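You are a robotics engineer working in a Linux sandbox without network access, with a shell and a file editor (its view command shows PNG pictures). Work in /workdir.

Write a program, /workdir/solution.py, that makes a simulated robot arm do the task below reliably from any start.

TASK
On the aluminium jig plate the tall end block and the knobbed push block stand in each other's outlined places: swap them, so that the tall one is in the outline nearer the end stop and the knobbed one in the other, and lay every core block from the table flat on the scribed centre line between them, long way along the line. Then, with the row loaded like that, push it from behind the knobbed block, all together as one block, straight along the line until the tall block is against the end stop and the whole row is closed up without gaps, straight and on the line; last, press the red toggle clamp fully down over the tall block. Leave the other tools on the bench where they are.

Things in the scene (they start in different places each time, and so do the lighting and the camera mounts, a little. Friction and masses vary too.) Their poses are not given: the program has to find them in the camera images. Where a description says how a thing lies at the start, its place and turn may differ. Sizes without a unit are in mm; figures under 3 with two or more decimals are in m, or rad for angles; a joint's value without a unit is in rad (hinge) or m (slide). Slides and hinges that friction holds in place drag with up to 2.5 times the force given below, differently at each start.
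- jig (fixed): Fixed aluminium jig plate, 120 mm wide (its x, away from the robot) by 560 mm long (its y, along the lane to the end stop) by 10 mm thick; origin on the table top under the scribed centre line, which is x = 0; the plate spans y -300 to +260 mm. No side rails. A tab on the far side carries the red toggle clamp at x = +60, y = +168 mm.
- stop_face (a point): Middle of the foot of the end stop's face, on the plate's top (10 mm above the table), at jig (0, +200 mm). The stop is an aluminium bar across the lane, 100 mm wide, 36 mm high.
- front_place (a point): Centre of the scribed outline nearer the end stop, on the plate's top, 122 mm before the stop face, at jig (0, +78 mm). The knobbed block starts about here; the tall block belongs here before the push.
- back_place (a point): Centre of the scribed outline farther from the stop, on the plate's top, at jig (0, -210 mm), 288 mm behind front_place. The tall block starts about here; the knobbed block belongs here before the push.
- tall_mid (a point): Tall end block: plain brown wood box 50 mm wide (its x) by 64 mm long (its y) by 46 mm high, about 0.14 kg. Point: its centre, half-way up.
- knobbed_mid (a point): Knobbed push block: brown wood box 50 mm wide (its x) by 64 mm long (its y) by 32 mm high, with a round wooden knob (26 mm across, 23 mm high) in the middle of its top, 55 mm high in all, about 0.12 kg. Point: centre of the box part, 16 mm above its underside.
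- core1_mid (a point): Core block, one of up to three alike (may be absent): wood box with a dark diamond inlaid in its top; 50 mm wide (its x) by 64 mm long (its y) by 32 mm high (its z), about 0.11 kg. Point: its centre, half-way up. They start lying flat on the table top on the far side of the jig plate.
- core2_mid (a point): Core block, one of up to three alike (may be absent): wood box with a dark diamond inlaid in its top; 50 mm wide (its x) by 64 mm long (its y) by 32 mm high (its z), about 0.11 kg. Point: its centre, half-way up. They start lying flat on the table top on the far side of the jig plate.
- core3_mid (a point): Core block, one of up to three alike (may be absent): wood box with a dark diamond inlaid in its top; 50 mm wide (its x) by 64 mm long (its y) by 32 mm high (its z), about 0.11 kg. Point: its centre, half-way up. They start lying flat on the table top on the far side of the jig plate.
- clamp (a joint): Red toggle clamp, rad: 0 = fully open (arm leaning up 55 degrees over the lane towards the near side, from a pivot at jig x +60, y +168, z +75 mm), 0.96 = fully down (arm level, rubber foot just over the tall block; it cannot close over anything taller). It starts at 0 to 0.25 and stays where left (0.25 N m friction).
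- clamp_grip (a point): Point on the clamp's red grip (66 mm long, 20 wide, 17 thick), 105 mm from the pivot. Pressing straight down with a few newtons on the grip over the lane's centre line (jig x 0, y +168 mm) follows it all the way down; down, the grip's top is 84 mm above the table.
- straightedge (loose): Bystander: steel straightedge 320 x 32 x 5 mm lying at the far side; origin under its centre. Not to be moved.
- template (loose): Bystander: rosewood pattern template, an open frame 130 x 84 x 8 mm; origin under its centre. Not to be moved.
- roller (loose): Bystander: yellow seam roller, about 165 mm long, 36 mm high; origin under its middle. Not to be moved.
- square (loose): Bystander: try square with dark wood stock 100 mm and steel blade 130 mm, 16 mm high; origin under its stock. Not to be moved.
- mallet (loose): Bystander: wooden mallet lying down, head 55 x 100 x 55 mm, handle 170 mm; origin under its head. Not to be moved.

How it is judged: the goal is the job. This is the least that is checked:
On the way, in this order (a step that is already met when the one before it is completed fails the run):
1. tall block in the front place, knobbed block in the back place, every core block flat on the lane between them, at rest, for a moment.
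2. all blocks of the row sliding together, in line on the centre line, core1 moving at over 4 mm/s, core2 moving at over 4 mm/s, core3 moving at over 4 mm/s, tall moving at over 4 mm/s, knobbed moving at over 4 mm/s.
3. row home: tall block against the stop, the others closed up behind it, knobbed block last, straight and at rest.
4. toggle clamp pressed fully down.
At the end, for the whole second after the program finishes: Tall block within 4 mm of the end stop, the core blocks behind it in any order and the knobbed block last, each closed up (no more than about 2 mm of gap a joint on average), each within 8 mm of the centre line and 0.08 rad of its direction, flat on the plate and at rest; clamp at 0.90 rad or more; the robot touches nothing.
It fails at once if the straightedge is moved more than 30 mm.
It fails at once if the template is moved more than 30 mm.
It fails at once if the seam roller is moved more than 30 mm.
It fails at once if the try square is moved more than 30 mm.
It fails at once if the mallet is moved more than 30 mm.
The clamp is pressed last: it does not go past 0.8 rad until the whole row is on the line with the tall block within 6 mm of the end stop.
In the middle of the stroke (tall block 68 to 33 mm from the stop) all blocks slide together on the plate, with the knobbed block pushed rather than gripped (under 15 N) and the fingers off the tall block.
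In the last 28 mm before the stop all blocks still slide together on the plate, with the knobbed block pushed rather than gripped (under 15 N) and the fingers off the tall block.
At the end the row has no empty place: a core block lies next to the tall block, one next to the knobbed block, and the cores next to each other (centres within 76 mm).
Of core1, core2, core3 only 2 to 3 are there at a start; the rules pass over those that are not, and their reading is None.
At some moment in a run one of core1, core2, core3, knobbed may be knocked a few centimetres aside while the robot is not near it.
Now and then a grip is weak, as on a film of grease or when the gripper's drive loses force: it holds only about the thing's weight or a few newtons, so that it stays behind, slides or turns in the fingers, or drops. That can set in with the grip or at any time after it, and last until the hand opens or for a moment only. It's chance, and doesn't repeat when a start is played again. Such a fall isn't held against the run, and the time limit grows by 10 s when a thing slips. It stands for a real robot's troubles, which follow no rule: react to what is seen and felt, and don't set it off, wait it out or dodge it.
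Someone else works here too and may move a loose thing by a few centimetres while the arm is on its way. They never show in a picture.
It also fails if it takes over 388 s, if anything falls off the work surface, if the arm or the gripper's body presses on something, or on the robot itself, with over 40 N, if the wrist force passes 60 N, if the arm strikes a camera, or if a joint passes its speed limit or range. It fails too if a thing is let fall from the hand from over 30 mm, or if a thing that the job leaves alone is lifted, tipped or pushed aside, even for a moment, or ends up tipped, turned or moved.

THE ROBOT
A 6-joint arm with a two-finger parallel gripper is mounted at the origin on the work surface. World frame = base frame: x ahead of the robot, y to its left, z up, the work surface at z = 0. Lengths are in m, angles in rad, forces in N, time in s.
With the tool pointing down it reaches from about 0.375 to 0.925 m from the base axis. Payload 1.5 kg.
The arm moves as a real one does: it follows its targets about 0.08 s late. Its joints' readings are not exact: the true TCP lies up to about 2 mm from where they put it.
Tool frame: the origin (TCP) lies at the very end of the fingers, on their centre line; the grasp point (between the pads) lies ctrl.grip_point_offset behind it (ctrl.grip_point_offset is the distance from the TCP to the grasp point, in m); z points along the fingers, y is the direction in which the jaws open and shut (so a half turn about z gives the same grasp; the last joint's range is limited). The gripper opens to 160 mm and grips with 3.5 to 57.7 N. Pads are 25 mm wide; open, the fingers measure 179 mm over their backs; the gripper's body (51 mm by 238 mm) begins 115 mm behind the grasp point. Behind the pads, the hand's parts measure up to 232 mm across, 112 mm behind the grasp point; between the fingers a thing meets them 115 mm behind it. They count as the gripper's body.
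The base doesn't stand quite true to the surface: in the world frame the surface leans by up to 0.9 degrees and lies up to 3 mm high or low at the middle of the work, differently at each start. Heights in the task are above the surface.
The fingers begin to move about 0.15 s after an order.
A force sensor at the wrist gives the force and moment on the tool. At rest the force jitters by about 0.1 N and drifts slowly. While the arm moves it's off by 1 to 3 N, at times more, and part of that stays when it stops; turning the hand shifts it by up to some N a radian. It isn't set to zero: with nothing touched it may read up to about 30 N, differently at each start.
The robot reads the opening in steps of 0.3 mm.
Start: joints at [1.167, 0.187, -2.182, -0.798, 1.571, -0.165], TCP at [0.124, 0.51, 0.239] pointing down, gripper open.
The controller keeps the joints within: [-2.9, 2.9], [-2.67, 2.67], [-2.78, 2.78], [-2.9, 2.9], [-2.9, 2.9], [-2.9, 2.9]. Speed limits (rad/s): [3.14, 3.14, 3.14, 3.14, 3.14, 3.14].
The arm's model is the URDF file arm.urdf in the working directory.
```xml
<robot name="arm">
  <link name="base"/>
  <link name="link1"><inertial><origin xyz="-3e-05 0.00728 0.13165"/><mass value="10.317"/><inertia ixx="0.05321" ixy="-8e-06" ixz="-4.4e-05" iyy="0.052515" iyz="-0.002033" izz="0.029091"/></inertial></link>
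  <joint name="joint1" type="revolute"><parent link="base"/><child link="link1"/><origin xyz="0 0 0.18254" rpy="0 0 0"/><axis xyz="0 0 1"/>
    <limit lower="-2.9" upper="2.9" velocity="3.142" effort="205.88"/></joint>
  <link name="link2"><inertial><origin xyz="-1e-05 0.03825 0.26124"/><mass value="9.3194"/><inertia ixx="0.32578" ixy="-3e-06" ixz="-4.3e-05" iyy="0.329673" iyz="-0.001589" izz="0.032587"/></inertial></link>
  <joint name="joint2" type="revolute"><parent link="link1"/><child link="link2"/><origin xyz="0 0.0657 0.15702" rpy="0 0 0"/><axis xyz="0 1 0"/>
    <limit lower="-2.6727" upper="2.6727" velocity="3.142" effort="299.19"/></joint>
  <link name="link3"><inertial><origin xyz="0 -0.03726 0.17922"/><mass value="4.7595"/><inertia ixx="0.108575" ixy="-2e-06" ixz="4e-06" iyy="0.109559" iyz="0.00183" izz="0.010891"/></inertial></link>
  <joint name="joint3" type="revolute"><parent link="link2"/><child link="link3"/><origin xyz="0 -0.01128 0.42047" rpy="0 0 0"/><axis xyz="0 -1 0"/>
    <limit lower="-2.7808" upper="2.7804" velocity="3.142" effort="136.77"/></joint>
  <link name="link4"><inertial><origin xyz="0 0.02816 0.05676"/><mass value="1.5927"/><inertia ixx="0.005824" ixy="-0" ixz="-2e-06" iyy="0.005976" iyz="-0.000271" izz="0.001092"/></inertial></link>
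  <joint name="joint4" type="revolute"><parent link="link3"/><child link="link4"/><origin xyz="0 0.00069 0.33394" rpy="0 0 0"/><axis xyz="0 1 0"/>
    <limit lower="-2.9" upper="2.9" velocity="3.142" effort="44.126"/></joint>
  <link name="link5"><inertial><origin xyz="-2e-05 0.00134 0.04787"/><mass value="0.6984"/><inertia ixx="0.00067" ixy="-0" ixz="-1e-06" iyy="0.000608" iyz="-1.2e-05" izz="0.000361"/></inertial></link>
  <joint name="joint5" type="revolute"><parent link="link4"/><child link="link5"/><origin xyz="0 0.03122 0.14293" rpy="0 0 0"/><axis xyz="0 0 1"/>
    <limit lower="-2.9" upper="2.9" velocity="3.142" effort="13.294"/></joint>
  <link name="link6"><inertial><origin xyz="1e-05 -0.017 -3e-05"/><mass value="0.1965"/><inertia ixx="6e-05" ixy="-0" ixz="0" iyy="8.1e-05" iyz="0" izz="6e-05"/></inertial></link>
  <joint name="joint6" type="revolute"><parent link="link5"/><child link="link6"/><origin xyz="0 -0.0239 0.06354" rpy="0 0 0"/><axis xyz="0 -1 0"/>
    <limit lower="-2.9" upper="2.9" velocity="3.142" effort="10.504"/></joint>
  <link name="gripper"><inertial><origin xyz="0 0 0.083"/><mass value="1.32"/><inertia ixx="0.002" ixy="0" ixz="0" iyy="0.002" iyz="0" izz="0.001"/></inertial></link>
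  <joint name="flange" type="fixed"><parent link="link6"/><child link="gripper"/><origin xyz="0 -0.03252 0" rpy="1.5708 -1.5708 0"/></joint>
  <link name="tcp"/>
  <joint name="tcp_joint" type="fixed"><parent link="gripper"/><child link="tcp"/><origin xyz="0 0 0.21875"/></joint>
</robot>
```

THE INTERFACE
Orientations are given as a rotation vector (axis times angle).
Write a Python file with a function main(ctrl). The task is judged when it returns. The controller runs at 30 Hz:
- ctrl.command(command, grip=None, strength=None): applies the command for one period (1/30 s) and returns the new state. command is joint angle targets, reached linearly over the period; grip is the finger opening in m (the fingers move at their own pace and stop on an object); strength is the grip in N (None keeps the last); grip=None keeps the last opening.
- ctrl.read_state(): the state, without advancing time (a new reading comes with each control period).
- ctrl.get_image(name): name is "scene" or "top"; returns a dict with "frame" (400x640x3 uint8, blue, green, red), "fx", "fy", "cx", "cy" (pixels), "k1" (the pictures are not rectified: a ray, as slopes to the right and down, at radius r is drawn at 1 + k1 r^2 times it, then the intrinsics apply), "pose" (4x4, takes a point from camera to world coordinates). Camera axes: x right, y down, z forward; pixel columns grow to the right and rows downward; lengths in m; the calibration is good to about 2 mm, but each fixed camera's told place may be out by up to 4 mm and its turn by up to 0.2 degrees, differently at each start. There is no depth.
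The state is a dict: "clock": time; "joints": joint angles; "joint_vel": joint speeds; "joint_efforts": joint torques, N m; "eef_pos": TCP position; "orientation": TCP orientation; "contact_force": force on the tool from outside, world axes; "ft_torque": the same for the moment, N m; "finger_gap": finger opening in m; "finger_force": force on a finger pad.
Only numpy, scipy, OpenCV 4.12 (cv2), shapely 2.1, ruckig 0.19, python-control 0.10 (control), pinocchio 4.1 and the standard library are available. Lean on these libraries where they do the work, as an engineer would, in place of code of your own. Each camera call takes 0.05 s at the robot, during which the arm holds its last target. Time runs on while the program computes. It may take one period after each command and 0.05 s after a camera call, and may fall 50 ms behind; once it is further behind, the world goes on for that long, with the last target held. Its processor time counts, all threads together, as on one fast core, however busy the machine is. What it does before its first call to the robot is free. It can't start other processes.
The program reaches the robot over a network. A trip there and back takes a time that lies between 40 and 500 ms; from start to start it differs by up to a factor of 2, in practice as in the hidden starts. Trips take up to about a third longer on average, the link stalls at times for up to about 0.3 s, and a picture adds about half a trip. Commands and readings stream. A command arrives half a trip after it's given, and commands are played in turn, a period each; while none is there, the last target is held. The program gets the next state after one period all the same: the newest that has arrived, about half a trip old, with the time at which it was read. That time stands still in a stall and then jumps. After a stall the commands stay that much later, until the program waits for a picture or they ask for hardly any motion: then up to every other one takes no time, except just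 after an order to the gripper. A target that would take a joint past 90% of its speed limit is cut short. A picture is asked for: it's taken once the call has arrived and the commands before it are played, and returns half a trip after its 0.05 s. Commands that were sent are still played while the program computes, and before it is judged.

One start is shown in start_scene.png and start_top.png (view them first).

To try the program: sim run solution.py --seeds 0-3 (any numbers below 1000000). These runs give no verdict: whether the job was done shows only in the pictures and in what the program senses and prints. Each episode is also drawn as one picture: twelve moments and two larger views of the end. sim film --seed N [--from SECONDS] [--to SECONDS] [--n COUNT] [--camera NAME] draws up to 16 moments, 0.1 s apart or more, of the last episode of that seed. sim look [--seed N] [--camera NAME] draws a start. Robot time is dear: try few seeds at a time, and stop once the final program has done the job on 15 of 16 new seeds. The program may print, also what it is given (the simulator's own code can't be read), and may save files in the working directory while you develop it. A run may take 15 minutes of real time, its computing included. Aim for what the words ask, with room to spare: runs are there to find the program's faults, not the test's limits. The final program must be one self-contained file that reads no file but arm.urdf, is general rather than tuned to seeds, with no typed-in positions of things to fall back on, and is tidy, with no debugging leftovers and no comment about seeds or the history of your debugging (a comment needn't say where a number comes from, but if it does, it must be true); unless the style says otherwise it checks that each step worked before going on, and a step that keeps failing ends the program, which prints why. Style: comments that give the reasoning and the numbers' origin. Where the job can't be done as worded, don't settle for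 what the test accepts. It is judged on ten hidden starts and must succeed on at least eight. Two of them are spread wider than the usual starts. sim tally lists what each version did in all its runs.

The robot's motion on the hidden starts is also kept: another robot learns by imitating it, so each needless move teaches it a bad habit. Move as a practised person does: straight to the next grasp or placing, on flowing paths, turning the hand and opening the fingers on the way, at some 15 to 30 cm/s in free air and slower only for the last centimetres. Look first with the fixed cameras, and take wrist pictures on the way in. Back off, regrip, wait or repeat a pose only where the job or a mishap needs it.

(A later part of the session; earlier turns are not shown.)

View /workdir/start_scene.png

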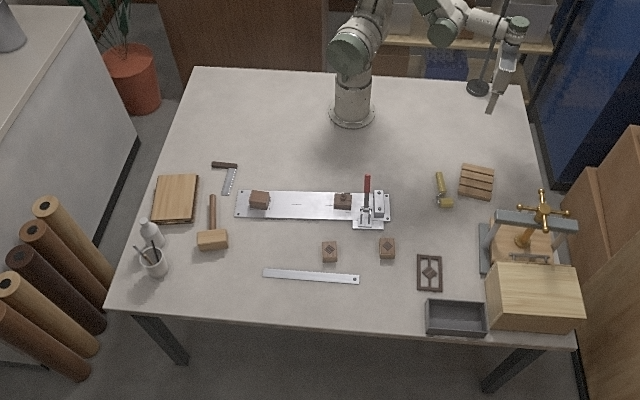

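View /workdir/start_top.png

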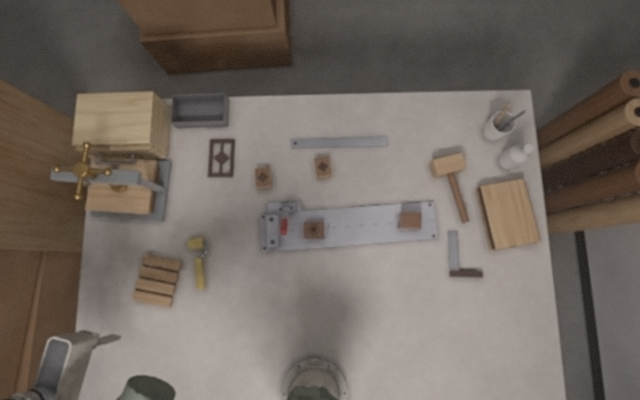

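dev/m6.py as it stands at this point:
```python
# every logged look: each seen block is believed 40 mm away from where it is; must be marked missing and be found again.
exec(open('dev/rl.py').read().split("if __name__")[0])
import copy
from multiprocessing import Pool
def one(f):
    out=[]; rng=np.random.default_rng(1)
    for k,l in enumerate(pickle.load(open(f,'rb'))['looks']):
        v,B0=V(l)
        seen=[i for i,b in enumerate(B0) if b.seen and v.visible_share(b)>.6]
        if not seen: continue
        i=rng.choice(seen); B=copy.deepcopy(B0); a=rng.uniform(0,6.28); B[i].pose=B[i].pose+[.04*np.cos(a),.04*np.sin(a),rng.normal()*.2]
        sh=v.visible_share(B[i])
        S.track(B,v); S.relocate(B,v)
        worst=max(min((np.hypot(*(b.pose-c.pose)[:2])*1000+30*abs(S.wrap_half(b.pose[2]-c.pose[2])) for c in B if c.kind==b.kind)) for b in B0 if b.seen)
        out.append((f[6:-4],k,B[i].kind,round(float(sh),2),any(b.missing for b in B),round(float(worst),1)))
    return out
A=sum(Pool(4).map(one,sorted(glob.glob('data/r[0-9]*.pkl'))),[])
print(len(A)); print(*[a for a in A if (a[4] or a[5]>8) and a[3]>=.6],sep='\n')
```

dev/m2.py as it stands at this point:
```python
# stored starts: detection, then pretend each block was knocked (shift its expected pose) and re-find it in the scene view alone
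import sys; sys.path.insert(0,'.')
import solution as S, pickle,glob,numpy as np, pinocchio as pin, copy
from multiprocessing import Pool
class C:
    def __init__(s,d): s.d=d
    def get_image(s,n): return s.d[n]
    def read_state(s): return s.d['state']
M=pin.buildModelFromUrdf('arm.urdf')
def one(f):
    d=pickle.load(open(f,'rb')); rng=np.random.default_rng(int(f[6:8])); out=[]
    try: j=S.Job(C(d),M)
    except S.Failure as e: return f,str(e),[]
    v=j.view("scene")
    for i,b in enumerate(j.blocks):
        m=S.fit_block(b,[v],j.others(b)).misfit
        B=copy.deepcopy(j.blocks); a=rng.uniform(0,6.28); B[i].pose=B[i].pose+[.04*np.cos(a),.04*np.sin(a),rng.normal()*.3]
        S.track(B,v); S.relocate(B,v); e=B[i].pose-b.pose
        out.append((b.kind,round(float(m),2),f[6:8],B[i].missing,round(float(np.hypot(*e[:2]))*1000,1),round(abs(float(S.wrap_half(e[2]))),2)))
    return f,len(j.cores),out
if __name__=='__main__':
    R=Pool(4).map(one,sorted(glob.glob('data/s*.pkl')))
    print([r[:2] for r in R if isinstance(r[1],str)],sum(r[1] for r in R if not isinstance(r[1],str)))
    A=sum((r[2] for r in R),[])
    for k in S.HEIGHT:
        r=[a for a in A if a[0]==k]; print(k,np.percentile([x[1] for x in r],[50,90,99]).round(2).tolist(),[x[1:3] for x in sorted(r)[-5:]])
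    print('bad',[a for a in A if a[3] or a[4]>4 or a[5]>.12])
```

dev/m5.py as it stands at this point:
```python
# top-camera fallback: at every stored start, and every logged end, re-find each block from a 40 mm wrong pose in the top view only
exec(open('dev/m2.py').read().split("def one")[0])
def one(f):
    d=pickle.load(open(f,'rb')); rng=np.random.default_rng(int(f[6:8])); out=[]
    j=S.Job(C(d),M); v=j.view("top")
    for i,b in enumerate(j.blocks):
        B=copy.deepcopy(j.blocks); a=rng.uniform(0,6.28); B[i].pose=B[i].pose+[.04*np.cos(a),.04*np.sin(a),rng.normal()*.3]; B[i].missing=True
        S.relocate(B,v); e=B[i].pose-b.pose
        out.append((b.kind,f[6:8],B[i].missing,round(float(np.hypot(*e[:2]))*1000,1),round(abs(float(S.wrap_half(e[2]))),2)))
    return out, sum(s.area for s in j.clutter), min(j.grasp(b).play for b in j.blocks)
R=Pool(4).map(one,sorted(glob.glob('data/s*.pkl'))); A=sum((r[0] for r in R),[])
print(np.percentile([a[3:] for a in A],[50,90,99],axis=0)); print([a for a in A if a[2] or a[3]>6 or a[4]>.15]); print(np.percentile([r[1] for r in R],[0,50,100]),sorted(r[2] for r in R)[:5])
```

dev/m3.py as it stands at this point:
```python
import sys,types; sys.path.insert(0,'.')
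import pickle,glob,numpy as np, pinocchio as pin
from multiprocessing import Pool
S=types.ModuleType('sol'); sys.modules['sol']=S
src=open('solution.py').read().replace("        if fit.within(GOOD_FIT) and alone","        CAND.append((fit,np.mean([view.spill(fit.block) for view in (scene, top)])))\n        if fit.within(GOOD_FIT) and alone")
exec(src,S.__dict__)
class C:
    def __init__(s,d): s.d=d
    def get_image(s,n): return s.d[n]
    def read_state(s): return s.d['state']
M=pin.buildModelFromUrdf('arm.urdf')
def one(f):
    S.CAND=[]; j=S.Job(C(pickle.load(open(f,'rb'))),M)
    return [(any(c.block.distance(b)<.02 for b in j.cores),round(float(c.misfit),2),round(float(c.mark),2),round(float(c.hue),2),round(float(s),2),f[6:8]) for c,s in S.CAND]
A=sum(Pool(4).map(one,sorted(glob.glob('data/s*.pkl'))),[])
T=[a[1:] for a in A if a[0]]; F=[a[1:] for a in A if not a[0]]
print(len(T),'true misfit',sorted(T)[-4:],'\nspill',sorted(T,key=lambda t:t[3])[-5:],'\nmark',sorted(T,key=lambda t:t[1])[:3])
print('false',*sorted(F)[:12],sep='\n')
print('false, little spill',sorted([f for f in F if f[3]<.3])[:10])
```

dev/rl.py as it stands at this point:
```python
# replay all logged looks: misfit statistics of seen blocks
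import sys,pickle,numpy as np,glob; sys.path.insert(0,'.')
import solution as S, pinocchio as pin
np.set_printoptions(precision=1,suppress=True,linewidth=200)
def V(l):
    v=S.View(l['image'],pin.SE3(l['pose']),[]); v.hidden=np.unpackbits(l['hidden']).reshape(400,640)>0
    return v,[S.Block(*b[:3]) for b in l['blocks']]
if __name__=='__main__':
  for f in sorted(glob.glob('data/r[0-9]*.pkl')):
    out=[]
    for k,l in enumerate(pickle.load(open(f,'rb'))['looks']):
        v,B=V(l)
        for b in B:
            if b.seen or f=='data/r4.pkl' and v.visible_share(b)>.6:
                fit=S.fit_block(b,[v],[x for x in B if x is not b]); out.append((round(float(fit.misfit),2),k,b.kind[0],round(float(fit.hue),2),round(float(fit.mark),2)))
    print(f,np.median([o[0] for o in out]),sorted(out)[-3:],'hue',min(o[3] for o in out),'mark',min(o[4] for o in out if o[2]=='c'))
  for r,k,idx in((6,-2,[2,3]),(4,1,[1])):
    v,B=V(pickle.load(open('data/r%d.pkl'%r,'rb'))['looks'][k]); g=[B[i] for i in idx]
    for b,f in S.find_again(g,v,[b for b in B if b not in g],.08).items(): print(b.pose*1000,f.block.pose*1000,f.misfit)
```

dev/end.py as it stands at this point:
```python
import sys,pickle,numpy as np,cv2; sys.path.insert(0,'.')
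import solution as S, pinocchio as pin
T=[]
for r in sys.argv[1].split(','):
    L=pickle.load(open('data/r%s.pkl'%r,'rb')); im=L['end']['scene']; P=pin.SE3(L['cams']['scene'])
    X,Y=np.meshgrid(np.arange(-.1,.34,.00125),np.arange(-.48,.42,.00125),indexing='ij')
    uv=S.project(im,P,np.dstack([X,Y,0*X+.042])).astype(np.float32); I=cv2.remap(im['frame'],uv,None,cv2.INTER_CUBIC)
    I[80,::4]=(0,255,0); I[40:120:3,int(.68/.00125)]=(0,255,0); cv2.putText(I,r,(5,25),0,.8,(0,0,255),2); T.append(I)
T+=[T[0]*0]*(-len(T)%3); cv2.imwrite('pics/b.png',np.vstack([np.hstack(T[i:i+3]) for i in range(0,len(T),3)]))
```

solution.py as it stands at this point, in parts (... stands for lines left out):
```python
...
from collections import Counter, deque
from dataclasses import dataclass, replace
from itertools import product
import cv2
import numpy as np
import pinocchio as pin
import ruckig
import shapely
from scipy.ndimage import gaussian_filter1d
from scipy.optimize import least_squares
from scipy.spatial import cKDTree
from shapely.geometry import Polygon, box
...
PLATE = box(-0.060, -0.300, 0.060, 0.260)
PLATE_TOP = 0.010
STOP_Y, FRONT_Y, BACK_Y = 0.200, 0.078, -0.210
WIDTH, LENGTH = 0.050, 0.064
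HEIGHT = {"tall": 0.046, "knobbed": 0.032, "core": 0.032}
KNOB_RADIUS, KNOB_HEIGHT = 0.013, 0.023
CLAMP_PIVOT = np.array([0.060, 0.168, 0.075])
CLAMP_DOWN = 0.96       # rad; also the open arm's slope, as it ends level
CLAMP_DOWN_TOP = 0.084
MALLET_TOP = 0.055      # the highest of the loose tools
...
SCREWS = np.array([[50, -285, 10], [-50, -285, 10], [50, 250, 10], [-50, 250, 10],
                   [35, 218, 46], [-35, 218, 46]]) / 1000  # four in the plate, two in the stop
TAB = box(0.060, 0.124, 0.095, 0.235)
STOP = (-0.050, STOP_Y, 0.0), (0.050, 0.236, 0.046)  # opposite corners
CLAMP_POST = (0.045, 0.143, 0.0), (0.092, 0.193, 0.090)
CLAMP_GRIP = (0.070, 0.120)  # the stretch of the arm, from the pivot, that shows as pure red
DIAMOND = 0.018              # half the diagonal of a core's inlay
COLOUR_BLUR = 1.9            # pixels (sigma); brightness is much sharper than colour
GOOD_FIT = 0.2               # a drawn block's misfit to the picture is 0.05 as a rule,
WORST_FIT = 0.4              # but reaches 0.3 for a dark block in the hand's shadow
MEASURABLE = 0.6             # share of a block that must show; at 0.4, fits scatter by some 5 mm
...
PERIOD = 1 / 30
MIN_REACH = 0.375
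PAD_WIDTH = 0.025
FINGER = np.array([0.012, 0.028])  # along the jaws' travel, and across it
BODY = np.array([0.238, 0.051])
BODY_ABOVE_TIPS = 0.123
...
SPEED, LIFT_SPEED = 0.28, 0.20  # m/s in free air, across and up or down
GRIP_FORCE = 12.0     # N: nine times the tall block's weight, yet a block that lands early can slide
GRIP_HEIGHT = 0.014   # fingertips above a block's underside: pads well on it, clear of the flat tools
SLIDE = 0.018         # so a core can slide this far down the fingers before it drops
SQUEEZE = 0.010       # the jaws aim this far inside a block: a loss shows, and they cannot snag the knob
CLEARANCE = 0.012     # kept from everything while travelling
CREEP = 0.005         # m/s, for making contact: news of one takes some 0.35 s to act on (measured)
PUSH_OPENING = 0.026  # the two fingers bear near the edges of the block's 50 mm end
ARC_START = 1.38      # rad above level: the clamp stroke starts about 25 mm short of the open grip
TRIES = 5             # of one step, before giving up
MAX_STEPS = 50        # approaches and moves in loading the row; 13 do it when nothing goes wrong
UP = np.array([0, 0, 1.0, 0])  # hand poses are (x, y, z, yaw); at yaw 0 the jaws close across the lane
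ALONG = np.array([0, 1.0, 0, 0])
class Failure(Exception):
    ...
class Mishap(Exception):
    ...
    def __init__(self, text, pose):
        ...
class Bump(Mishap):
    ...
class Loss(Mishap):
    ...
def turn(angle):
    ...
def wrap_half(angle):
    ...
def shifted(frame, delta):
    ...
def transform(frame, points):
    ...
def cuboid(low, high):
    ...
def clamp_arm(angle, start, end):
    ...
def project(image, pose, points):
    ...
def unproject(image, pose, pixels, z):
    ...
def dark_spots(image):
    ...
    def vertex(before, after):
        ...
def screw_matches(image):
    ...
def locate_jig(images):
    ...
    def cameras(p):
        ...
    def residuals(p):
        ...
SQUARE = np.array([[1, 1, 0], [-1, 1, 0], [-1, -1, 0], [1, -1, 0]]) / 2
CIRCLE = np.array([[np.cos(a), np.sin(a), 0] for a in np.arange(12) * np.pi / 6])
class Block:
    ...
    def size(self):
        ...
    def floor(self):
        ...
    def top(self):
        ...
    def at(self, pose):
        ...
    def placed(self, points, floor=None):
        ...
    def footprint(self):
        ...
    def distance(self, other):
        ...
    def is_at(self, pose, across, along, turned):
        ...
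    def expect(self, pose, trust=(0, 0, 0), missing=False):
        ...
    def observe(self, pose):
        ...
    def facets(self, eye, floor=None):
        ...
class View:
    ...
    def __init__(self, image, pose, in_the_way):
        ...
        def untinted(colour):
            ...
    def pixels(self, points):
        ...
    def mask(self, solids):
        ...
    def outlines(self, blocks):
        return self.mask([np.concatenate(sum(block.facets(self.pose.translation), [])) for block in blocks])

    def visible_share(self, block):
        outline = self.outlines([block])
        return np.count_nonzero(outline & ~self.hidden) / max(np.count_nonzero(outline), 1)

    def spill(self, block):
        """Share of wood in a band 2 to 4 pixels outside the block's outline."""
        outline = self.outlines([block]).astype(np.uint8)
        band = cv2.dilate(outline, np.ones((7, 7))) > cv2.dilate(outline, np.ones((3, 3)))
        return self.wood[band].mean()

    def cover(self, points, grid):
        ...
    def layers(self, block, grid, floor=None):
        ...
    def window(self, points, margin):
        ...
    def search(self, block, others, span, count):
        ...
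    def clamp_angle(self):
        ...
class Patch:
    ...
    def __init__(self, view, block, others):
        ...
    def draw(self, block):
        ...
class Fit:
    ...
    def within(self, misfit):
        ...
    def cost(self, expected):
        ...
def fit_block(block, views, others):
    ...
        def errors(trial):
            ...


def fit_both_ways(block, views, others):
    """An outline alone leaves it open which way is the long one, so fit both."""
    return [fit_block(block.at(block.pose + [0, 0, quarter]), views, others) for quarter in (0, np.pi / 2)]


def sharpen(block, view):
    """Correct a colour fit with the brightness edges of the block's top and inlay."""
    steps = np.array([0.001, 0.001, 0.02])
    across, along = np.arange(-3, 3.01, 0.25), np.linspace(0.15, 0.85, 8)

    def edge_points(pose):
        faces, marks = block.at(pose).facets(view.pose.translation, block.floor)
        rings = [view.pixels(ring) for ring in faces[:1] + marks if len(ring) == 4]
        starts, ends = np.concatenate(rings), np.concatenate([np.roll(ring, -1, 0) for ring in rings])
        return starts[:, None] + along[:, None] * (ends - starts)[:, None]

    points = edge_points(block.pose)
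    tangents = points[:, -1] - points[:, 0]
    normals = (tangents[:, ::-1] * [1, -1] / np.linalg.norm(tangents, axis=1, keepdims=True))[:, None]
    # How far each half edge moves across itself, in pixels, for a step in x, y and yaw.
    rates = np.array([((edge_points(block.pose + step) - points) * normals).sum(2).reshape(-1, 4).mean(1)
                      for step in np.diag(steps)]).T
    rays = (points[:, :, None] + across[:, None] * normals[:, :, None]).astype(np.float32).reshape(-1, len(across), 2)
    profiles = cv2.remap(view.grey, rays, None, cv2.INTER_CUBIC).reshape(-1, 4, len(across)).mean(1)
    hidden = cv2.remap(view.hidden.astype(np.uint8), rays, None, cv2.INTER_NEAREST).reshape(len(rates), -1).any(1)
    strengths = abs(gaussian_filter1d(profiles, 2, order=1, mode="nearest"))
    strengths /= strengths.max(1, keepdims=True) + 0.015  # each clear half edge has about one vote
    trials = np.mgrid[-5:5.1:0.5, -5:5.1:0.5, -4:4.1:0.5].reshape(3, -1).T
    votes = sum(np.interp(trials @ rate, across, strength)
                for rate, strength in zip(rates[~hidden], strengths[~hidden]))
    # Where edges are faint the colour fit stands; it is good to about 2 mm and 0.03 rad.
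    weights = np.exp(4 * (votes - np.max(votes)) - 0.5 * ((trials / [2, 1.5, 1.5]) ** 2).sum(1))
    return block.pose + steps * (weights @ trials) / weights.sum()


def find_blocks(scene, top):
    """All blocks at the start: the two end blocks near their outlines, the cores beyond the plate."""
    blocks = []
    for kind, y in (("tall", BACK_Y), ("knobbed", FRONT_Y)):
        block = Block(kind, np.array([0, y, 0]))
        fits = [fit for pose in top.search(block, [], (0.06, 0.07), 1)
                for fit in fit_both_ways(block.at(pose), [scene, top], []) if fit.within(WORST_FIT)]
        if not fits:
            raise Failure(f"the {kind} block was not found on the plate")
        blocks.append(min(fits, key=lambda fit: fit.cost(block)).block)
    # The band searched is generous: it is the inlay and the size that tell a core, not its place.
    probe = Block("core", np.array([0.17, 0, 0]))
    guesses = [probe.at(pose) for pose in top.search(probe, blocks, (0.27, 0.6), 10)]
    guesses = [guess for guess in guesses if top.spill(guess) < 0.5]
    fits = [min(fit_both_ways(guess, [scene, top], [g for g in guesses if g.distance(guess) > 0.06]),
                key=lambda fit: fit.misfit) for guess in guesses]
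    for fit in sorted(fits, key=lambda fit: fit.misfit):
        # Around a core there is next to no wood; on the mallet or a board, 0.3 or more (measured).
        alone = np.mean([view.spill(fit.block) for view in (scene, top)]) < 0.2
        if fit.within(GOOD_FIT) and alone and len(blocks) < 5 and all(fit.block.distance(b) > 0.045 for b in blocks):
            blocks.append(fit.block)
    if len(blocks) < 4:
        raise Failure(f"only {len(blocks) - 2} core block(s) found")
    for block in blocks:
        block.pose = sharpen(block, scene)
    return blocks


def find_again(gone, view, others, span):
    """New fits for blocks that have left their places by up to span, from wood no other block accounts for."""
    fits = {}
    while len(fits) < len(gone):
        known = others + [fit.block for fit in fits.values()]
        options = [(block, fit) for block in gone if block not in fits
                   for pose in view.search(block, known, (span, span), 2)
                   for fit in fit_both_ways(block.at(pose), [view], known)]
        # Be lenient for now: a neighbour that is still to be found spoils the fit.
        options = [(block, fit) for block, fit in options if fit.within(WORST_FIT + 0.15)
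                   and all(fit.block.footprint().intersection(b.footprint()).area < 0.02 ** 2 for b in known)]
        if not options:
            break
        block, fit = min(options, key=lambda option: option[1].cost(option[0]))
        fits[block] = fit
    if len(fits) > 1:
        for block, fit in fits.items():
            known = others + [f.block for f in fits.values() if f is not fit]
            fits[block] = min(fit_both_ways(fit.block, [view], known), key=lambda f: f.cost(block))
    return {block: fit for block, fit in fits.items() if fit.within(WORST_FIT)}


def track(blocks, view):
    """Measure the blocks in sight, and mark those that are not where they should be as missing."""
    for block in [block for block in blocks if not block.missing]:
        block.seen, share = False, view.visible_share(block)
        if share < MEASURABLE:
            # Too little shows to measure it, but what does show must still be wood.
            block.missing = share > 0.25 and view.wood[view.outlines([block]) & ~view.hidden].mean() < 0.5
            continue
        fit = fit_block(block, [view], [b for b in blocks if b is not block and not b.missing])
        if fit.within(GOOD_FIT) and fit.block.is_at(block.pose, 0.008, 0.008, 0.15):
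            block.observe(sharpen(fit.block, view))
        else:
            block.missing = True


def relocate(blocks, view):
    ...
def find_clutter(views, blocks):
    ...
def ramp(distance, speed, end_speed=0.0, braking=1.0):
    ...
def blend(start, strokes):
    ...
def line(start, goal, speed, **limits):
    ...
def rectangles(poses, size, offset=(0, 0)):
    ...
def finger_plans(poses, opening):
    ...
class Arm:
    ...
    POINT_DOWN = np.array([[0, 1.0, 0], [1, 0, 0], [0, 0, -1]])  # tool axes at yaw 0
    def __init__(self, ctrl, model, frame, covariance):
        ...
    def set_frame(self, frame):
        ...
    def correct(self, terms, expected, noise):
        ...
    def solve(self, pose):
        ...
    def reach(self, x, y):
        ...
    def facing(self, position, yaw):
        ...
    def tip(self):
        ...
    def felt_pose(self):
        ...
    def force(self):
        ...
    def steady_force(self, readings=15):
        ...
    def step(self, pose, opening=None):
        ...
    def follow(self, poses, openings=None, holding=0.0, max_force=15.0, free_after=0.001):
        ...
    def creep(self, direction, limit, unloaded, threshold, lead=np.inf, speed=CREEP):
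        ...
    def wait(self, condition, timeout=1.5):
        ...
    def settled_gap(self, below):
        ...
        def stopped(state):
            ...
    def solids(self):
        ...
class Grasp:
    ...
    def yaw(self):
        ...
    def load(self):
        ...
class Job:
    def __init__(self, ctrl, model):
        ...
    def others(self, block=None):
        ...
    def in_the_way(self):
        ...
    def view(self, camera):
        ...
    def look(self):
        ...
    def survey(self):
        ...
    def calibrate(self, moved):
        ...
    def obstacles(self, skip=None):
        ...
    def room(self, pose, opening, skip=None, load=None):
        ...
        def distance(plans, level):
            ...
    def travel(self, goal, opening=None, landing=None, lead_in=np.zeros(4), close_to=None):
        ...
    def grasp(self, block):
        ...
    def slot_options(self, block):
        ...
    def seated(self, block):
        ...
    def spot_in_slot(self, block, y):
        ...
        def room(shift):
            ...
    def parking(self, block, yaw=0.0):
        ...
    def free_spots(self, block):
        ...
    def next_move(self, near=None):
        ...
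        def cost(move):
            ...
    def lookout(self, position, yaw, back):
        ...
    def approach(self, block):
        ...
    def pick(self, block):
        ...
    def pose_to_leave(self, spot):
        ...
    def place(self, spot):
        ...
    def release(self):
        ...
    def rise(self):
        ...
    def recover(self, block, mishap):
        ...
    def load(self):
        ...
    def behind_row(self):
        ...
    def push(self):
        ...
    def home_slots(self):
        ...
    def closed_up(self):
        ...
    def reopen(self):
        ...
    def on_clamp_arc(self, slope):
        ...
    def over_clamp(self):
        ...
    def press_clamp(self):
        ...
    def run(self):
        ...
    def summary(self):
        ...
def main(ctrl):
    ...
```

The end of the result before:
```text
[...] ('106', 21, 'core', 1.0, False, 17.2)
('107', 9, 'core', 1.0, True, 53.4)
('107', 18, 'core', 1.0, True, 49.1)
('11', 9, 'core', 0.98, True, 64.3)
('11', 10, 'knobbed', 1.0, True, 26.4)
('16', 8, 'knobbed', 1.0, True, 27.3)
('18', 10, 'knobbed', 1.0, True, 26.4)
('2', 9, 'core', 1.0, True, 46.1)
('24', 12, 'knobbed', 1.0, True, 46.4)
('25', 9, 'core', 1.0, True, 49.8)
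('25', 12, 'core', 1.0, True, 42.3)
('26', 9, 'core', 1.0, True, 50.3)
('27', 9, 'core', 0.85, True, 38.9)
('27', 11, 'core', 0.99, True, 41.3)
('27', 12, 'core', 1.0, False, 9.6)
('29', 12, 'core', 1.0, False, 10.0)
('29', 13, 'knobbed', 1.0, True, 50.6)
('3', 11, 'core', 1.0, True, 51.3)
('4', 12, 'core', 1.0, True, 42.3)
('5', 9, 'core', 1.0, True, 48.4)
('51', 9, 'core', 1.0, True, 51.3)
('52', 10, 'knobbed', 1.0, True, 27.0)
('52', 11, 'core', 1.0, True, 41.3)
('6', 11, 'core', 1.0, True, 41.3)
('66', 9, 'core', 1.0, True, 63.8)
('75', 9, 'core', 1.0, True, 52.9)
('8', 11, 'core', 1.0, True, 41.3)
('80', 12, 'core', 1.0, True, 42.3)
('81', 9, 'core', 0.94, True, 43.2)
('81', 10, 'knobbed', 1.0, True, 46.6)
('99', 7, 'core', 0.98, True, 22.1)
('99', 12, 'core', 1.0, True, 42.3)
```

```bash
cd /workdir && python - <<'P'
exec(open('dev/ed.py').read())
rep('''        options = [(block, fit) for block in gone if block not in fits
                   for pose in view.search(block, known, (span, span), 2)
''','''        # Its old place is tried too: it may only have fitted badly because a neighbour has moved.
        options = [(block, fit) for block in gone if block not in fits
                   for pose in [block.pose] + view.search(block, known, (span, span), 2)
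''')
save()
P
export OMP_NUM_THREADS=1; time python dev/m6.py; python dev/m2.py | tail -1; python dev/m5.py
```

```text
456
('0', 7, 'core', 1.0, True, 46.2)
('1', 9, 'core', 1.0, True, 49.1)
('100', 12, 'core', 1.0, True, 42.3)
('102', 11, 'core', 1.0, False, 9.0)
('103', 7, 'knobbed', 1.0, True, 50.7)
('106', 10, 'tall', 1.0, False, 34.9)
('106', 17, 'core', 1.0, False, 11.3)
('106', 21, 'core', 1.0, True, 64.6)
('107', 9, 'core', 1.0, True, 53.4)
('107', 18, 'core', 1.0, True, 49.1)
('11', 9, 'core', 0.98, False, 12.5)
('16', 8, 'knobbed', 1.0, True, 27.4)
('18', 10, 'knobbed', 1.0, True, 26.9)
('2', 9, 'core', 1.0, True, 46.4)
('24', 12, 'knobbed', 1.0, True, 46.7)
('25', 9, 'core', 1.0, True, 47.8)
('25', 12, 'core', 1.0, True, 42.3)
('26', 9, 'core', 1.0, True, 50.4)
('27', 9, 'core', 0.85, True, 38.9)
('27', 11, 'core', 0.99, True, 43.9)
('27', 12, 'core', 1.0, False, 9.6)
('29', 12, 'core', 1.0, False, 9.1)
('29', 13, 'knobbed', 1.0, True, 51.2)
('3', 11, 'core', 1.0, True, 41.7)
('4', 12, 'core', 1.0, True, 42.3)
('5', 9, 'core', 1.0, True, 48.3)
('52', 10, 'knobbed', 1.0, True, 27.0)
('52', 11, 'core', 1.0, True, 41.3)
('66', 9, 'core', 1.0, True, 26.6)
('75', 9, 'core', 1.0, True, 53.0)
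('8', 11, 'core', 1.0, True, 40.4)
('80', 12, 'core', 1.0, True, 42.3)
('81', 9, 'core', 0.94, True, 43.2)
('81', 10, 'knobbed', 1.0, True, 46.6)
('99', 7, 'core', 0.98, True, 22.1)
('99', 12, 'core', 1.0, True, 42.3)
bad [('tall', 0.03, '03', False, 4.3, 0.01), ('tall', 0.06, '75', False, 4.3, 0.0)]
[[1.6  0.01]
 [3.2  0.02]
 [4.9  0.03]]
[]
[0.06919058 0.11503513 0.17922773] [np.float64(0.007), np.float64(0.008448906584749654), np.float64(0.008485487288226446), np.float64(0.009019686397146945), np.float64(0.009253090912863676)]

real	0m56.887s
user	3m11.468s
sys	0m1.012s
```

```bash
cd /workdir && cat > dev/m7.py <<'P'
exec(open('dev/rl.py').read().split("if __name__")[0])
import copy
P=lambda b:'%s%s%s'%(b.kind[0],b.pose*1000,'M' if b.missing else '')
fb=S.fit_both_ways
def fbw(b,v,o):
    r=fb(b,v,o); print('     from',P(b),[(P(f.block),round(float(f.misfit),2),round(float(f.mark),2)) for f in r]); return r
S.fit_both_ways=fbw
for f,kk in (('100',12),('103',7),('16',8),('5',9)):
    rng=np.random.default_rng(1)
    for k,l in enumerate(pickle.load(open('data/r%s.pkl'%f,'rb'))['looks']):
        v,B0=V(l)
        seen=[i for i,b in enumerate(B0) if b.seen and v.visible_share(b)>.6]
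        if not seen: continue
        i=rng.choice(seen); B=copy.deepcopy(B0); a=rng.uniform(0,6.28); B[i].pose=B[i].pose+[.04*np.cos(a),.04*np.sin(a),rng.normal()*.2]
        if k!=kk: continue
        print(f,k,*map(P,B0)); print(' belief',P(B[i])); S.track(B,v); print(' tracked',*map(P,B)); S.relocate(B,v); print(' end',*map(P,B))
P
OMP_NUM_THREADS=1 python dev/m7.py | cut -c1-200
```

```text
100 12 t[ -4.  169.   13.7] k[ -2.4 -87.8   7. ] c[ 0.9 40.9  0.2] c[  0.6 103.4   5.7] c[  0.4 -22.9   8.5]
 belief c[-27.7  12.9 -75.3]
 tracked t[ -4.  169.   13.7] k[ -2.9 -87.7  14.4] c[-27.7  12.9 -75.3]M c[  0.6 103.4   5.7]M c[  0.4 -22.9   8.5]M
     from c[-27.7  12.9 -75.3]M [('c[ -45.5   23.9 -175.3]M', inf, 0.0), ('c[-42.5  30.1 970.7]M', inf, 0.0)]
     from c[  -3.7  -23.7 1309. ]M [('c[  1.7   0.2 513.8]M', 0.29, 0.03), ('c[   0.4   -3.3 -222.1]M', 0.22, 0.22)]
     from c[ 0.7 44.3  0. ]M [('c[ 8.  42.8  0. ]M', 0.3, 1.13), ('c[   9.    49.1 1164.9]M', 0.41, 0.72)]
     from c[  0.6 103.4   5.7]M [('c[   4.3   90.2 -111.5]M', 0.26, 0.74), ('c[    8.     88.6 -1132.3]M', 0.39, 0.53)]
     from c[ -3.1 103.3   0. ]M [('c[   4.3   90.2 -112.4]M', 0.26, 0.73), ('c[   10.8    84.5 -1478.8]M', 0.45, 0.5)]
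     from c[ 0.2 47.9  0. ]M [('c[ 8.  43.5 38.7]M', 0.3, 1.12), ('c[  10.4   55.9 1206.2]M', 0.42, 0.45)]
     from c[  0.4 -22.9   8.5]M [('c[   0.6   -4.1 -186.7]M', 0.22, 0.27), ('c[ -0.1  -2.9 809.6]M', 0.29, 0.04)]
     from c[   -3.7   -23.7 -1309. ]M [('c[  -0.7   -3.5 -293.5]M', 0.24, 0.15), ('c[  2.3  -4.1 -89.8]M', 0.21, 0.35)]
     from c[ 0.2 47.9  0. ]M [('c[ 8.  43.5 38.7]M', 0.3, 1.12), ('c[  10.4   55.9 1206.2]M', 0.42, 0.45)]
     from c[-27.7  12.9 -75.3]M [('c[ -33.3   49.9 -848.1]M', 0.7, 0.46), ('c[-23.6  54.4 485.7]M', 0.47, -1.19)]
     from c[   -0.4    51.6 -1570.8]M [('c[   8.4   73.8 1398.4]M', 0.35, 0.31), ('c[  -1.4   78.  -146. ]M', 0.2, -0.03)]
     from c[   -7.8   -28.  -1570.8]M [('c[   8.9  -27.7 1545.8]M', 0.28, 0.77), ('c[   3.2  -17.5 -131.9]M', 0.12, 3.9)]
     from c[  0.6 103.4   5.7]M [('c[   2.7   89.1 -139.1]M', 0.25, 0.64), ('c[    7.6    89.1 -1126.6]M', 0.37, 0.55)]
     from c[ -3.1 103.3   0. ]M [('c[   2.6   89.  -140. ]M', 0.25, 0.63), ('c[   9.8   85.2 1466.1]M', 0.44, 0.53)]
     from c[-0.4 51.6  0. ]M [('c[  -1.4   78.  -146. ]M', 0.2, -0.03), ('c[   8.4   73.8 1398.4]M', 0.35, 0.31)]
     from c[-27.7  12.9 -75.3]M [('c[ -10.5   17.  -287.8]M', 0.17, 0.22), ('c[ -17.5   23.  1263.3]M', 0.33, -3.38)]
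     from c[    0.2    47.9 -1570.8]M [('c[  11.8   54.  1466.6]M', 0.28, 0.03), ('c[  -0.5   51.6 -146.6]M', 0.1, 0.44)]
     from c[   -7.8   -28.  -1570.8]M [('c[   8.9  -27.7 1545.8]M', 0.28, 0.77), ('c[   3.2  -17.5 -119.3]M', 0.12, 3.86)]
     from c[  2.3  -4.1 -89.8]M [('c[  -0.1   -4.1 -170.5]M', 0.21, 0.26), ('c[   3.9   -1.9 1077.7]M', 0.29, 0.18)]
     from c[   2.6   89.  -140. ]M [('c[   2.5   88.6 -138.3]M', 0.24, 0.61), ('c[   9.4   77.  1452.3]M', 0.36, 0.36)]
     from c[-27.7  12.9 -75.3]M [('c[ -24.2   15.2 -392.6]M', inf, 0.0), ('c[ -17.8   21.9 1234.3]M', 0.33, -3.9)]
     from c[   -2.9    36.4 -1570.8]M [('c[   8.9   40.9 1516.8]M', 0.23, 0.37), ('c[   1.2   45.2 -577.2]M', 0.12, 0.47)]
     from c[   -7.8   -28.  -1570.8]M [('c[   9.8  -31.6 1529. ]M', 0.3, -0.1), ('c[   1.7  -21.4 -191.6]M', 0.1, 0.6)]
 end t[ -4.  169.   13.7] k[ -2.9 -87.7  14.4] c[-27.7  12.9 -75.3]M c[   1.    88.9 -124.4] c[  -0.2   -5.7 -161.1]
103 7 t[ 2.7 76.  -0.4] k[   0.3 -213.1   -7.4] c[  13.1 -151.4   11.3]
 belief k[  11.9 -174.8  -58.9]
 tracked t[ 2.7 76.   0.8] k[  11.9 -174.8  -58.9]M c[  13.1 -151.4   11.3]M
     from k[  11.9 -174.8  -58.9]M [('k[  10.3 -173.9 -346.9]M', 0.25, -0.12), ('k[  14.  -185.1 1205.9]M', 0.37, -0.48)]
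     from k[   1.5 -212.9    0. ]M [('k[   2.  -200.2 -348.6]M', 0.21, 0.14), ('k[   6.4 -195.7 1088. ]M', 0.35, 0.01)]
     from k[  14.9 -152.9    0. ]M [('k[   4.3 -170.6 -388.9]M', 0.31, 0.41), ('k[   21.2  -157.1 -1479.9]M', 0.34, -0.29)]
     from c[  13.1 -151.4   11.3]M [('c[   6.7 -171.7 -362.5]M', 0.28, 0.01), ('c[  20.6 -161.2 1386.3]M', 0.38, 0.47)]
     from c[  14.9 -152.9    0. ]M [('c[   7.  -171.9 -362.2]M', 0.28, 0.01), ('c[  19.  -162.6 1288.6]M', 0.37, 0.4)]
     from c[   1.5 -212.9    0. ]M [('c[   3.4 -199.5 -334.2]M', 0.22, 0.1), ('c[   5.6 -195.6 1080.6]M', 0.35, -0.26)]
     from c[  13.1 -151.4   11.3]M [('c[  13.7 -148.4   59. ]M', 0.12, 0.49), ('c[  23.6 -148.5 1464.1]M', 0.17, 0.01)]
     from c[   1.7 -216.5    0. ]M [('c[   2.4 -214.   -52.2]M', 0.11, 0.52), ('c[   2.8 -224.4 1465.9]M', 0.25, -0.35)]
     from c[   18.7  -145.2 -1570.8]M [('c[  25.1 -146.9 1517.9]M', 0.16, -0.09), ('c[  15.8 -149.    81.2]M', 0.12, 0.53)]
     from c[  13.1 -151.4   11.3]M [('c[  13.8 -148.8   69.7]M', 0.13, 0.5), ('c[  25.3 -147.4 1516.7]M', 0.18, -0.15)]
     from c[   1.7 -216.5    0. ]M [('c[   2.9 -213.8  -74.1]M', 0.12, 0.56), ('c[   2.8 -224.7 1473.8]M', 0.25, -0.37)]
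     from c[   18.7  -145.2 -1570.8]M [('c[  26.  -146.4 1539.4]M', 0.17, -0.21), ('c[  16.3 -149.3   90. ]M', 0.13, 0.54)]
 end t[ 2.7 76.   0.8] k[   7.9 -173.5 -353.8] c[  13.1 -151.4   11.3]M
16 8 t[ -0.3 168.    0. ] k[ -1.5 -23.9  -1.9] c[-0.2 39.9 -0.2] c[ -0.1 103.9  -1.7]
 belief k[ -9.   15.3 257. ]
 tracked t[ -0.3 168.    0. ] k[ -9.   15.3 257. ]M c[-0.2 39.9 -0.2]M c[ -0.1 103.9  -1.7]M
     from k[ -9.   15.3 257. ]M [('k[  3.9  36.4 -88.9]M', 0.26, -0.35), ('k[   3.8   25.1 -261.4]M', 0.29, -0.22)]
     from k[ -3.3 -24.9   0. ]M [('k[  -0.1  -10.3 -195.7]M', 0.25, -0.17), ('k[ -5.8  -8.6 734.3]M', 0.35, 0.28)]
     from k[-1.6 32.5  0. ]M [('k[  4.1  41.4 -85.6]M', 0.26, -0.34), ('k[   7.3   40.4 1308.5]M', 0.44, -0.11)]
     from c[-0.2 39.9 -0.2]M [('c[  6.7  42.  -62.3]M', 0.29, 0.83), ('c[   8.7   44.2 1297.5]M', 0.46, 0.51)]
     from c[ -0.4 100.3   0. ]M [('c[   5.3   83.1 -113.9]M', 0.26, 0.33), ('c[    7.6    84.  -1188.5]M', 0.38, 0.15)]
     from c[ -3.3 -24.9   0. ]M [('c[   1.9  -10.1 -154.1]M', 0.27, 0.61), ('c[ -3.   -7.2 713.6]M', 0.36, 0.27)]
     from c[ -0.1 103.9  -1.7]M [('c[   5.3   83.5 -112.6]M', 0.25, 0.34), ('c[    7.6    85.6 -1174. ]M', 0.38, 0.18)]
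     from c[ -0.4 100.3   0. ]M [('c[   5.3   83.1 -113.9]M', 0.26, 0.33), ('c[    7.6    84.  -1188.5]M', 0.38, 0.15)]
     from c[-1.8 36.   0. ]M [('c[  6.9  41.9 -57.4]M', 0.3, 0.83), ('c[   7.9   41.4 1237.7]M', 0.45, 0.54)]
     from k[ -9.   15.3 257. ]M [('k[   1.9   -4.  -147.1]M', 0.27, -0.22), ('k[  -1.2   -1.8 -274.1]M', 0.27, -0.03)]
     from k[ -3.3 -24.9   0. ]M [('k[  -1.1  -12.1 -197.5]M', 0.24, -0.14), ('k[ -6.8 -11.1 770.1]M', 0.34, 0.34)]
     from k[-0.8 14.7  0. ]M [('k[   2.1   -4.7 -137.9]M', 0.27, -0.23), ('k[   6.7    5.4 1321.7]M', 0.39, -0.08)]
     from c[-0.2 39.9 -0.2]M [('c[   1.7    2.  -131.1]M', 0.24, 0.32), ('c[   7.1    9.  1447.5]M', 0.39, 0.11)]
     from c[ -3.3 -24.9   0. ]M [('c[   1.5  -12.1 -146.4]M', 0.25, 0.62), ('c[ -3.7  -9.7 749.2]M', 0.34, 0.31)]
     from c[-0.8 14.7  0. ]M [('c[  3.8  -4.4 -99.6]M', 0.28, 0.57), ('c[   6.8    5.5 1318.7]M', 0.4, 0.11)]
     from c[-0.2 39.9 -0.2]M [('c[   4.9   51.9 -108.9]M', 0.1, 0.73), ('c[   8.5   48.1 1461.4]M', 0.24, 0.46)]
     from c[-1.8 36.   0. ]M [('c[   5.    52.  -117.5]M', 0.1, 0.75), ('c[    7.9    39.2 -1329.9]M', 0.23, 0.17)]
     from c[ -0.6 103.8   0. ]M [('c[  4.8  98.9 116.3]M', 0.13, 3.16), ('c[    6.2   120.9 -1218.1]M', 0.19, -0.3)]
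     from c[   5.3   83.5 -112.6]M [('c[   4.1   81.8 -126.6]M', 0.24, 0.28), ('c[   8.8   74.  1481.6]M', 0.37, 0.12)]
     from k[  -1.1  -12.1 -197.5]M [('k[  -1.4  -11.4 -214.6]M', 0.24, -0.13), ('k[ -3.9 -10.7 904.4]M', 0.34, 0.17)]
     from c[-0.2 39.9 -0.2]M [('c[   6.7   50.1 -112.5]M', 0.14, 0.14), ('c[   9.6   44.9 1488.4]M', 0.25, -0.0)]
     from c[-1.8 36.   0. ]M [('c[   5.9   46.6 -116.5]M', 0.12, 0.22), ('c[    8.3    37.4 -1437.6]M', 0.23, 0.01)]
     from c[ -0.6 103.8   0. ]M [('c[  6.6 103.7  52. ]M', 0.16, 0.37), ('c[   6.4  136.7 1516.7]M', 0.22, -0.03)]
 end t[ -0.3 168.    0. ] k[  -0.9  -10.9 -196.9] c[-0.2 39.9 -0.2]M c[   1.9   80.1 -118.4]
5 9 t[  0.4 168.5   6.4] k[  0.5 -24.    6. ] c[  2.3 104.2  -0.5] c[ 0.9 40.   4.2]
 belief c[  40.6   35.1 -538. ]
 tracked t[  0.4 168.5   6.4] k[  0.5 -24.    6. ]M c[  2.3 104.2  -0.5]M c[  40.6   35.1 -538. ]M
     from k[  0.5 -24.    6. ]M [('k[   1.5   -0.1 -203.1]M', 0.21, 0.04), ('k[ -0.6   1.4 921.2]M', 0.32, 0.41)]
     from k[ -1.9 -24.    0. ]M [('k[   1.5   -0.1 -205.7]M', 0.21, 0.04), ('k[ -0.8   1.5 911.8]M', 0.32, 0.43)]
     from k[ 2.1 41.7  0. ]M [('k[ 5.1 41.7 17.8]M', 0.23, -0.36), ('k[    8.7    42.3 -1548.3]M', 0.38, -0.07)]
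     from c[  2.3 104.2  -0.5]M [('c[   5.8   81.1 -151.4]M', 0.24, 0.24), ('c[    7.7    80.3 -1190.9]M', 0.31, -0.13)]
     from c[  2.3 103.    0. ]M [('c[   5.7   80.6 -151.7]M', 0.24, 0.22), ('c[    8.5    76.7 -1254.1]M', 0.31, -0.18)]
     from c[ 2.1 41.7  0. ]M [('c[ 6.6 41.8 10.4]M', 0.24, 0.86), ('c[   9.1   43.2 1342.2]M', 0.38, 0.51)]
     from c[  40.6   35.1 -538. ]M [('c[  78.9   37.2 -377.1]M', inf, 0.0), ('c[ 78.8  42.3 465.5]M', inf, 0.0)]
     from c[  2.3 103.    0. ]M [('c[   5.7   80.6 -151.7]M', 0.24, 0.22), ('c[    8.5    76.7 -1254.1]M', 0.31, -0.18)]
     from c[ 1.6 45.3  0. ]M [('c[ 7.8 42.9 29.9]M', 0.23, 0.86), ('c[   9.6   46.1 1412.2]M', 0.39, 0.47)]
     from c[  2.3 104.2  -0.5]M [('c[   2.8   84.5 -182.4]M', 0.22, 0.31), ('c[    7.6    83.9 -1198.1]M', 0.32, 0.02)]
     from c[  2.3 103.    0. ]M [('c[   2.8   84.7 -182.1]M', 0.22, 0.32), ('c[    7.8    81.5 -1229.9]M', 0.31, -0.06)]
     from c[ 2.5 70.6  0. ]M [('c[   1.6   79.9 -182.1]M', 0.19, 0.11), ('c[   6.5   73.1 1267.5]M', 0.25, -0.08)]
     from c[  40.6   35.1 -538. ]M [('c[  80.    44.8 -515.3]M', inf, 0.0), ('c[ 83.6  44.5 732.5]M', inf, 0.0)]
     from c[  2.3 103.    0. ]M [('c[   2.8   84.7 -182.1]M', 0.22, 0.32), ('c[    7.8    81.5 -1229.9]M', 0.31, -0.06)]
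     from c[ 2.5 70.6  0. ]M [('c[   1.6   79.9 -182.1]M', 0.19, 0.11), ('c[   6.5   73.1 1267.5]M', 0.25, -0.08)]
     from c[  40.6   35.1 -538. ]M [('c[  62.5   44.1 -550.5]M', 1.18, 0.6), ('c[  64.    38.1 1127. ]M', 1.16, 1.27)]
     from c[   2.1   41.7 1309. ]M [('c[   8.6   42.4 1548.5]M', 0.15, -0.03), ('c[   5.9   48.3 -123.5]M', 0.09, 0.17)]
     from c[  2.3 103.    0. ]M [('c[  9.3 105.3  77.9]M', 0.16, 0.48), ('c[   9.8  107.3 1324.1]M', 0.22, 0.12)]
     from k[   1.5   -0.1 -203.1]M [('k[   2.     2.  -202.8]M', 0.19, 0.01), ('k[   2.9    3.2 1117.3]M', 0.3, 0.22)]
     from c[   2.8   84.5 -182.4]M [('c[   2.5   84.4 -182.4]M', 0.21, 0.29), ('c[   7.5   74.9 1378.3]M', 0.27, -0.02)]
     from c[  40.6   35.1 -538. ]M [('c[  66.3   44.8 -560.3]M', 1.16, 0.11), ('c[  66.6   38.  1068.5]M', 1.13, 0.96)]
     from c[  2.3 103.    0. ]M [('c[  6.3 100.5  79. ]M', 0.13, 2.81), ('c[    7.6   120.4 -1202.8]M', 0.16, -0.19)]
     from c[   2.1   41.7 1309. ]M [('c[   8.8   44.8 1530.8]M', 0.16, -0.1), ('c[   5.9   50.3 -107.4]M', 0.09, 0.65)]
 end t[  0.4 168.5   6.4] k[   1.5    1.7 -206.9] c[   4.7   82.7 -180.6] c[  40.6   35.1 -538. ]M
```

```bash
cd /workdir && python - <<'P'
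exec(open('dev/ed.py').read())
rep('''def sharpen(block, view):''','''def stand_ins(guess, guesses):
    """Other guesses that can lie beside this one. Wood that nothing explains would pull its fit aside."""
    chosen = [guess]
    for other in guesses:
        if all(other.distance(block) > WIDTH for block in chosen):
            chosen.append(other)
    return chosen[1:]


def sharpen(block, view):''')
rep('''    fits = [min(fit_both_ways(guess, [scene, top], [g for g in guesses if g.distance(guess) > 0.06]),
                key=lambda fit: fit.misfit) for guess in guesses]
''','''    fits = [min(fit_both_ways(guess, [scene, top], stand_ins(guess, guesses)), key=lambda fit: fit.misfit)
            for guess in guesses]
''')
between("        # Its old place is tried too","        # Be lenient",'''        left = [block for block in gone if block not in fits]
        # Its old place comes first: it may only have fitted badly because a neighbour has moved.
        guesses = [(block, block.at(block.pose)) for block in left if len(gone) > 1]
        guesses += [(block, block.at(pose)) for block in left for pose in view.search(block, known, (span, span), 2)]
        company = [guess for _, guess in guesses if len(left) > 1 and view.wood_share(guess) > 0.7]
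        options = [(block, fit) for block, guess in guesses
                   for fit in fit_both_ways(guess, [view], known + stand_ins(guess, company))]
''')
rep('''    def spill(self, block):''','''    def wood_share(self, block):
        """Share of wood in what shows of the block's outline."""
        showing = self.outlines([block]) & ~self.hidden
        return np.count_nonzero(self.wood & showing) / max(np.count_nonzero(showing), 1)

    def spill(self, block):''')
rep("view.wood[view.outlines([block]) & ~view.hidden].mean() < 0.5","view.wood_share(block) < 0.5")
save()
P
export OMP_NUM_THREADS=1; time python dev/m6.py; python dev/m2.py | tail -1; python dev/m3.py | grep -E "true|little|spill"
```

```text
456
('106', 10, 'tall', 1.0, False, 11.7)
('106', 11, 'core', 0.99, False, 12.1)
('106', 17, 'core', 1.0, False, 11.3)
('25', 9, 'core', 1.0, False, 11.1)
bad [('tall', 0.03, '03', False, 4.3, 0.01), ('tall', 0.06, '75', False, 4.3, 0.0)]
241 true misfit [(0.06, 0.57, 0.65, 0.0, '18'), (0.06, 0.59, 0.65, 0.0, '34'), (0.06, 0.63, 0.68, 0.0, '83'), (0.08, 0.67, 0.63, 0.0, '81')] 
spill [(0.04, 0.3, 0.59, 0.01, '99'), (0.05, 0.45, 0.61, 0.02, '35'), (0.04, 0.48, 0.62, 0.02, '43'), (0.04, 0.27, 0.58, 0.02, '99'), (0.05, 0.49, 0.62, 0.06, '52')] 
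false, little spill []

real	0m42.294s
user	2m19.788s
sys	0m1.019s
```

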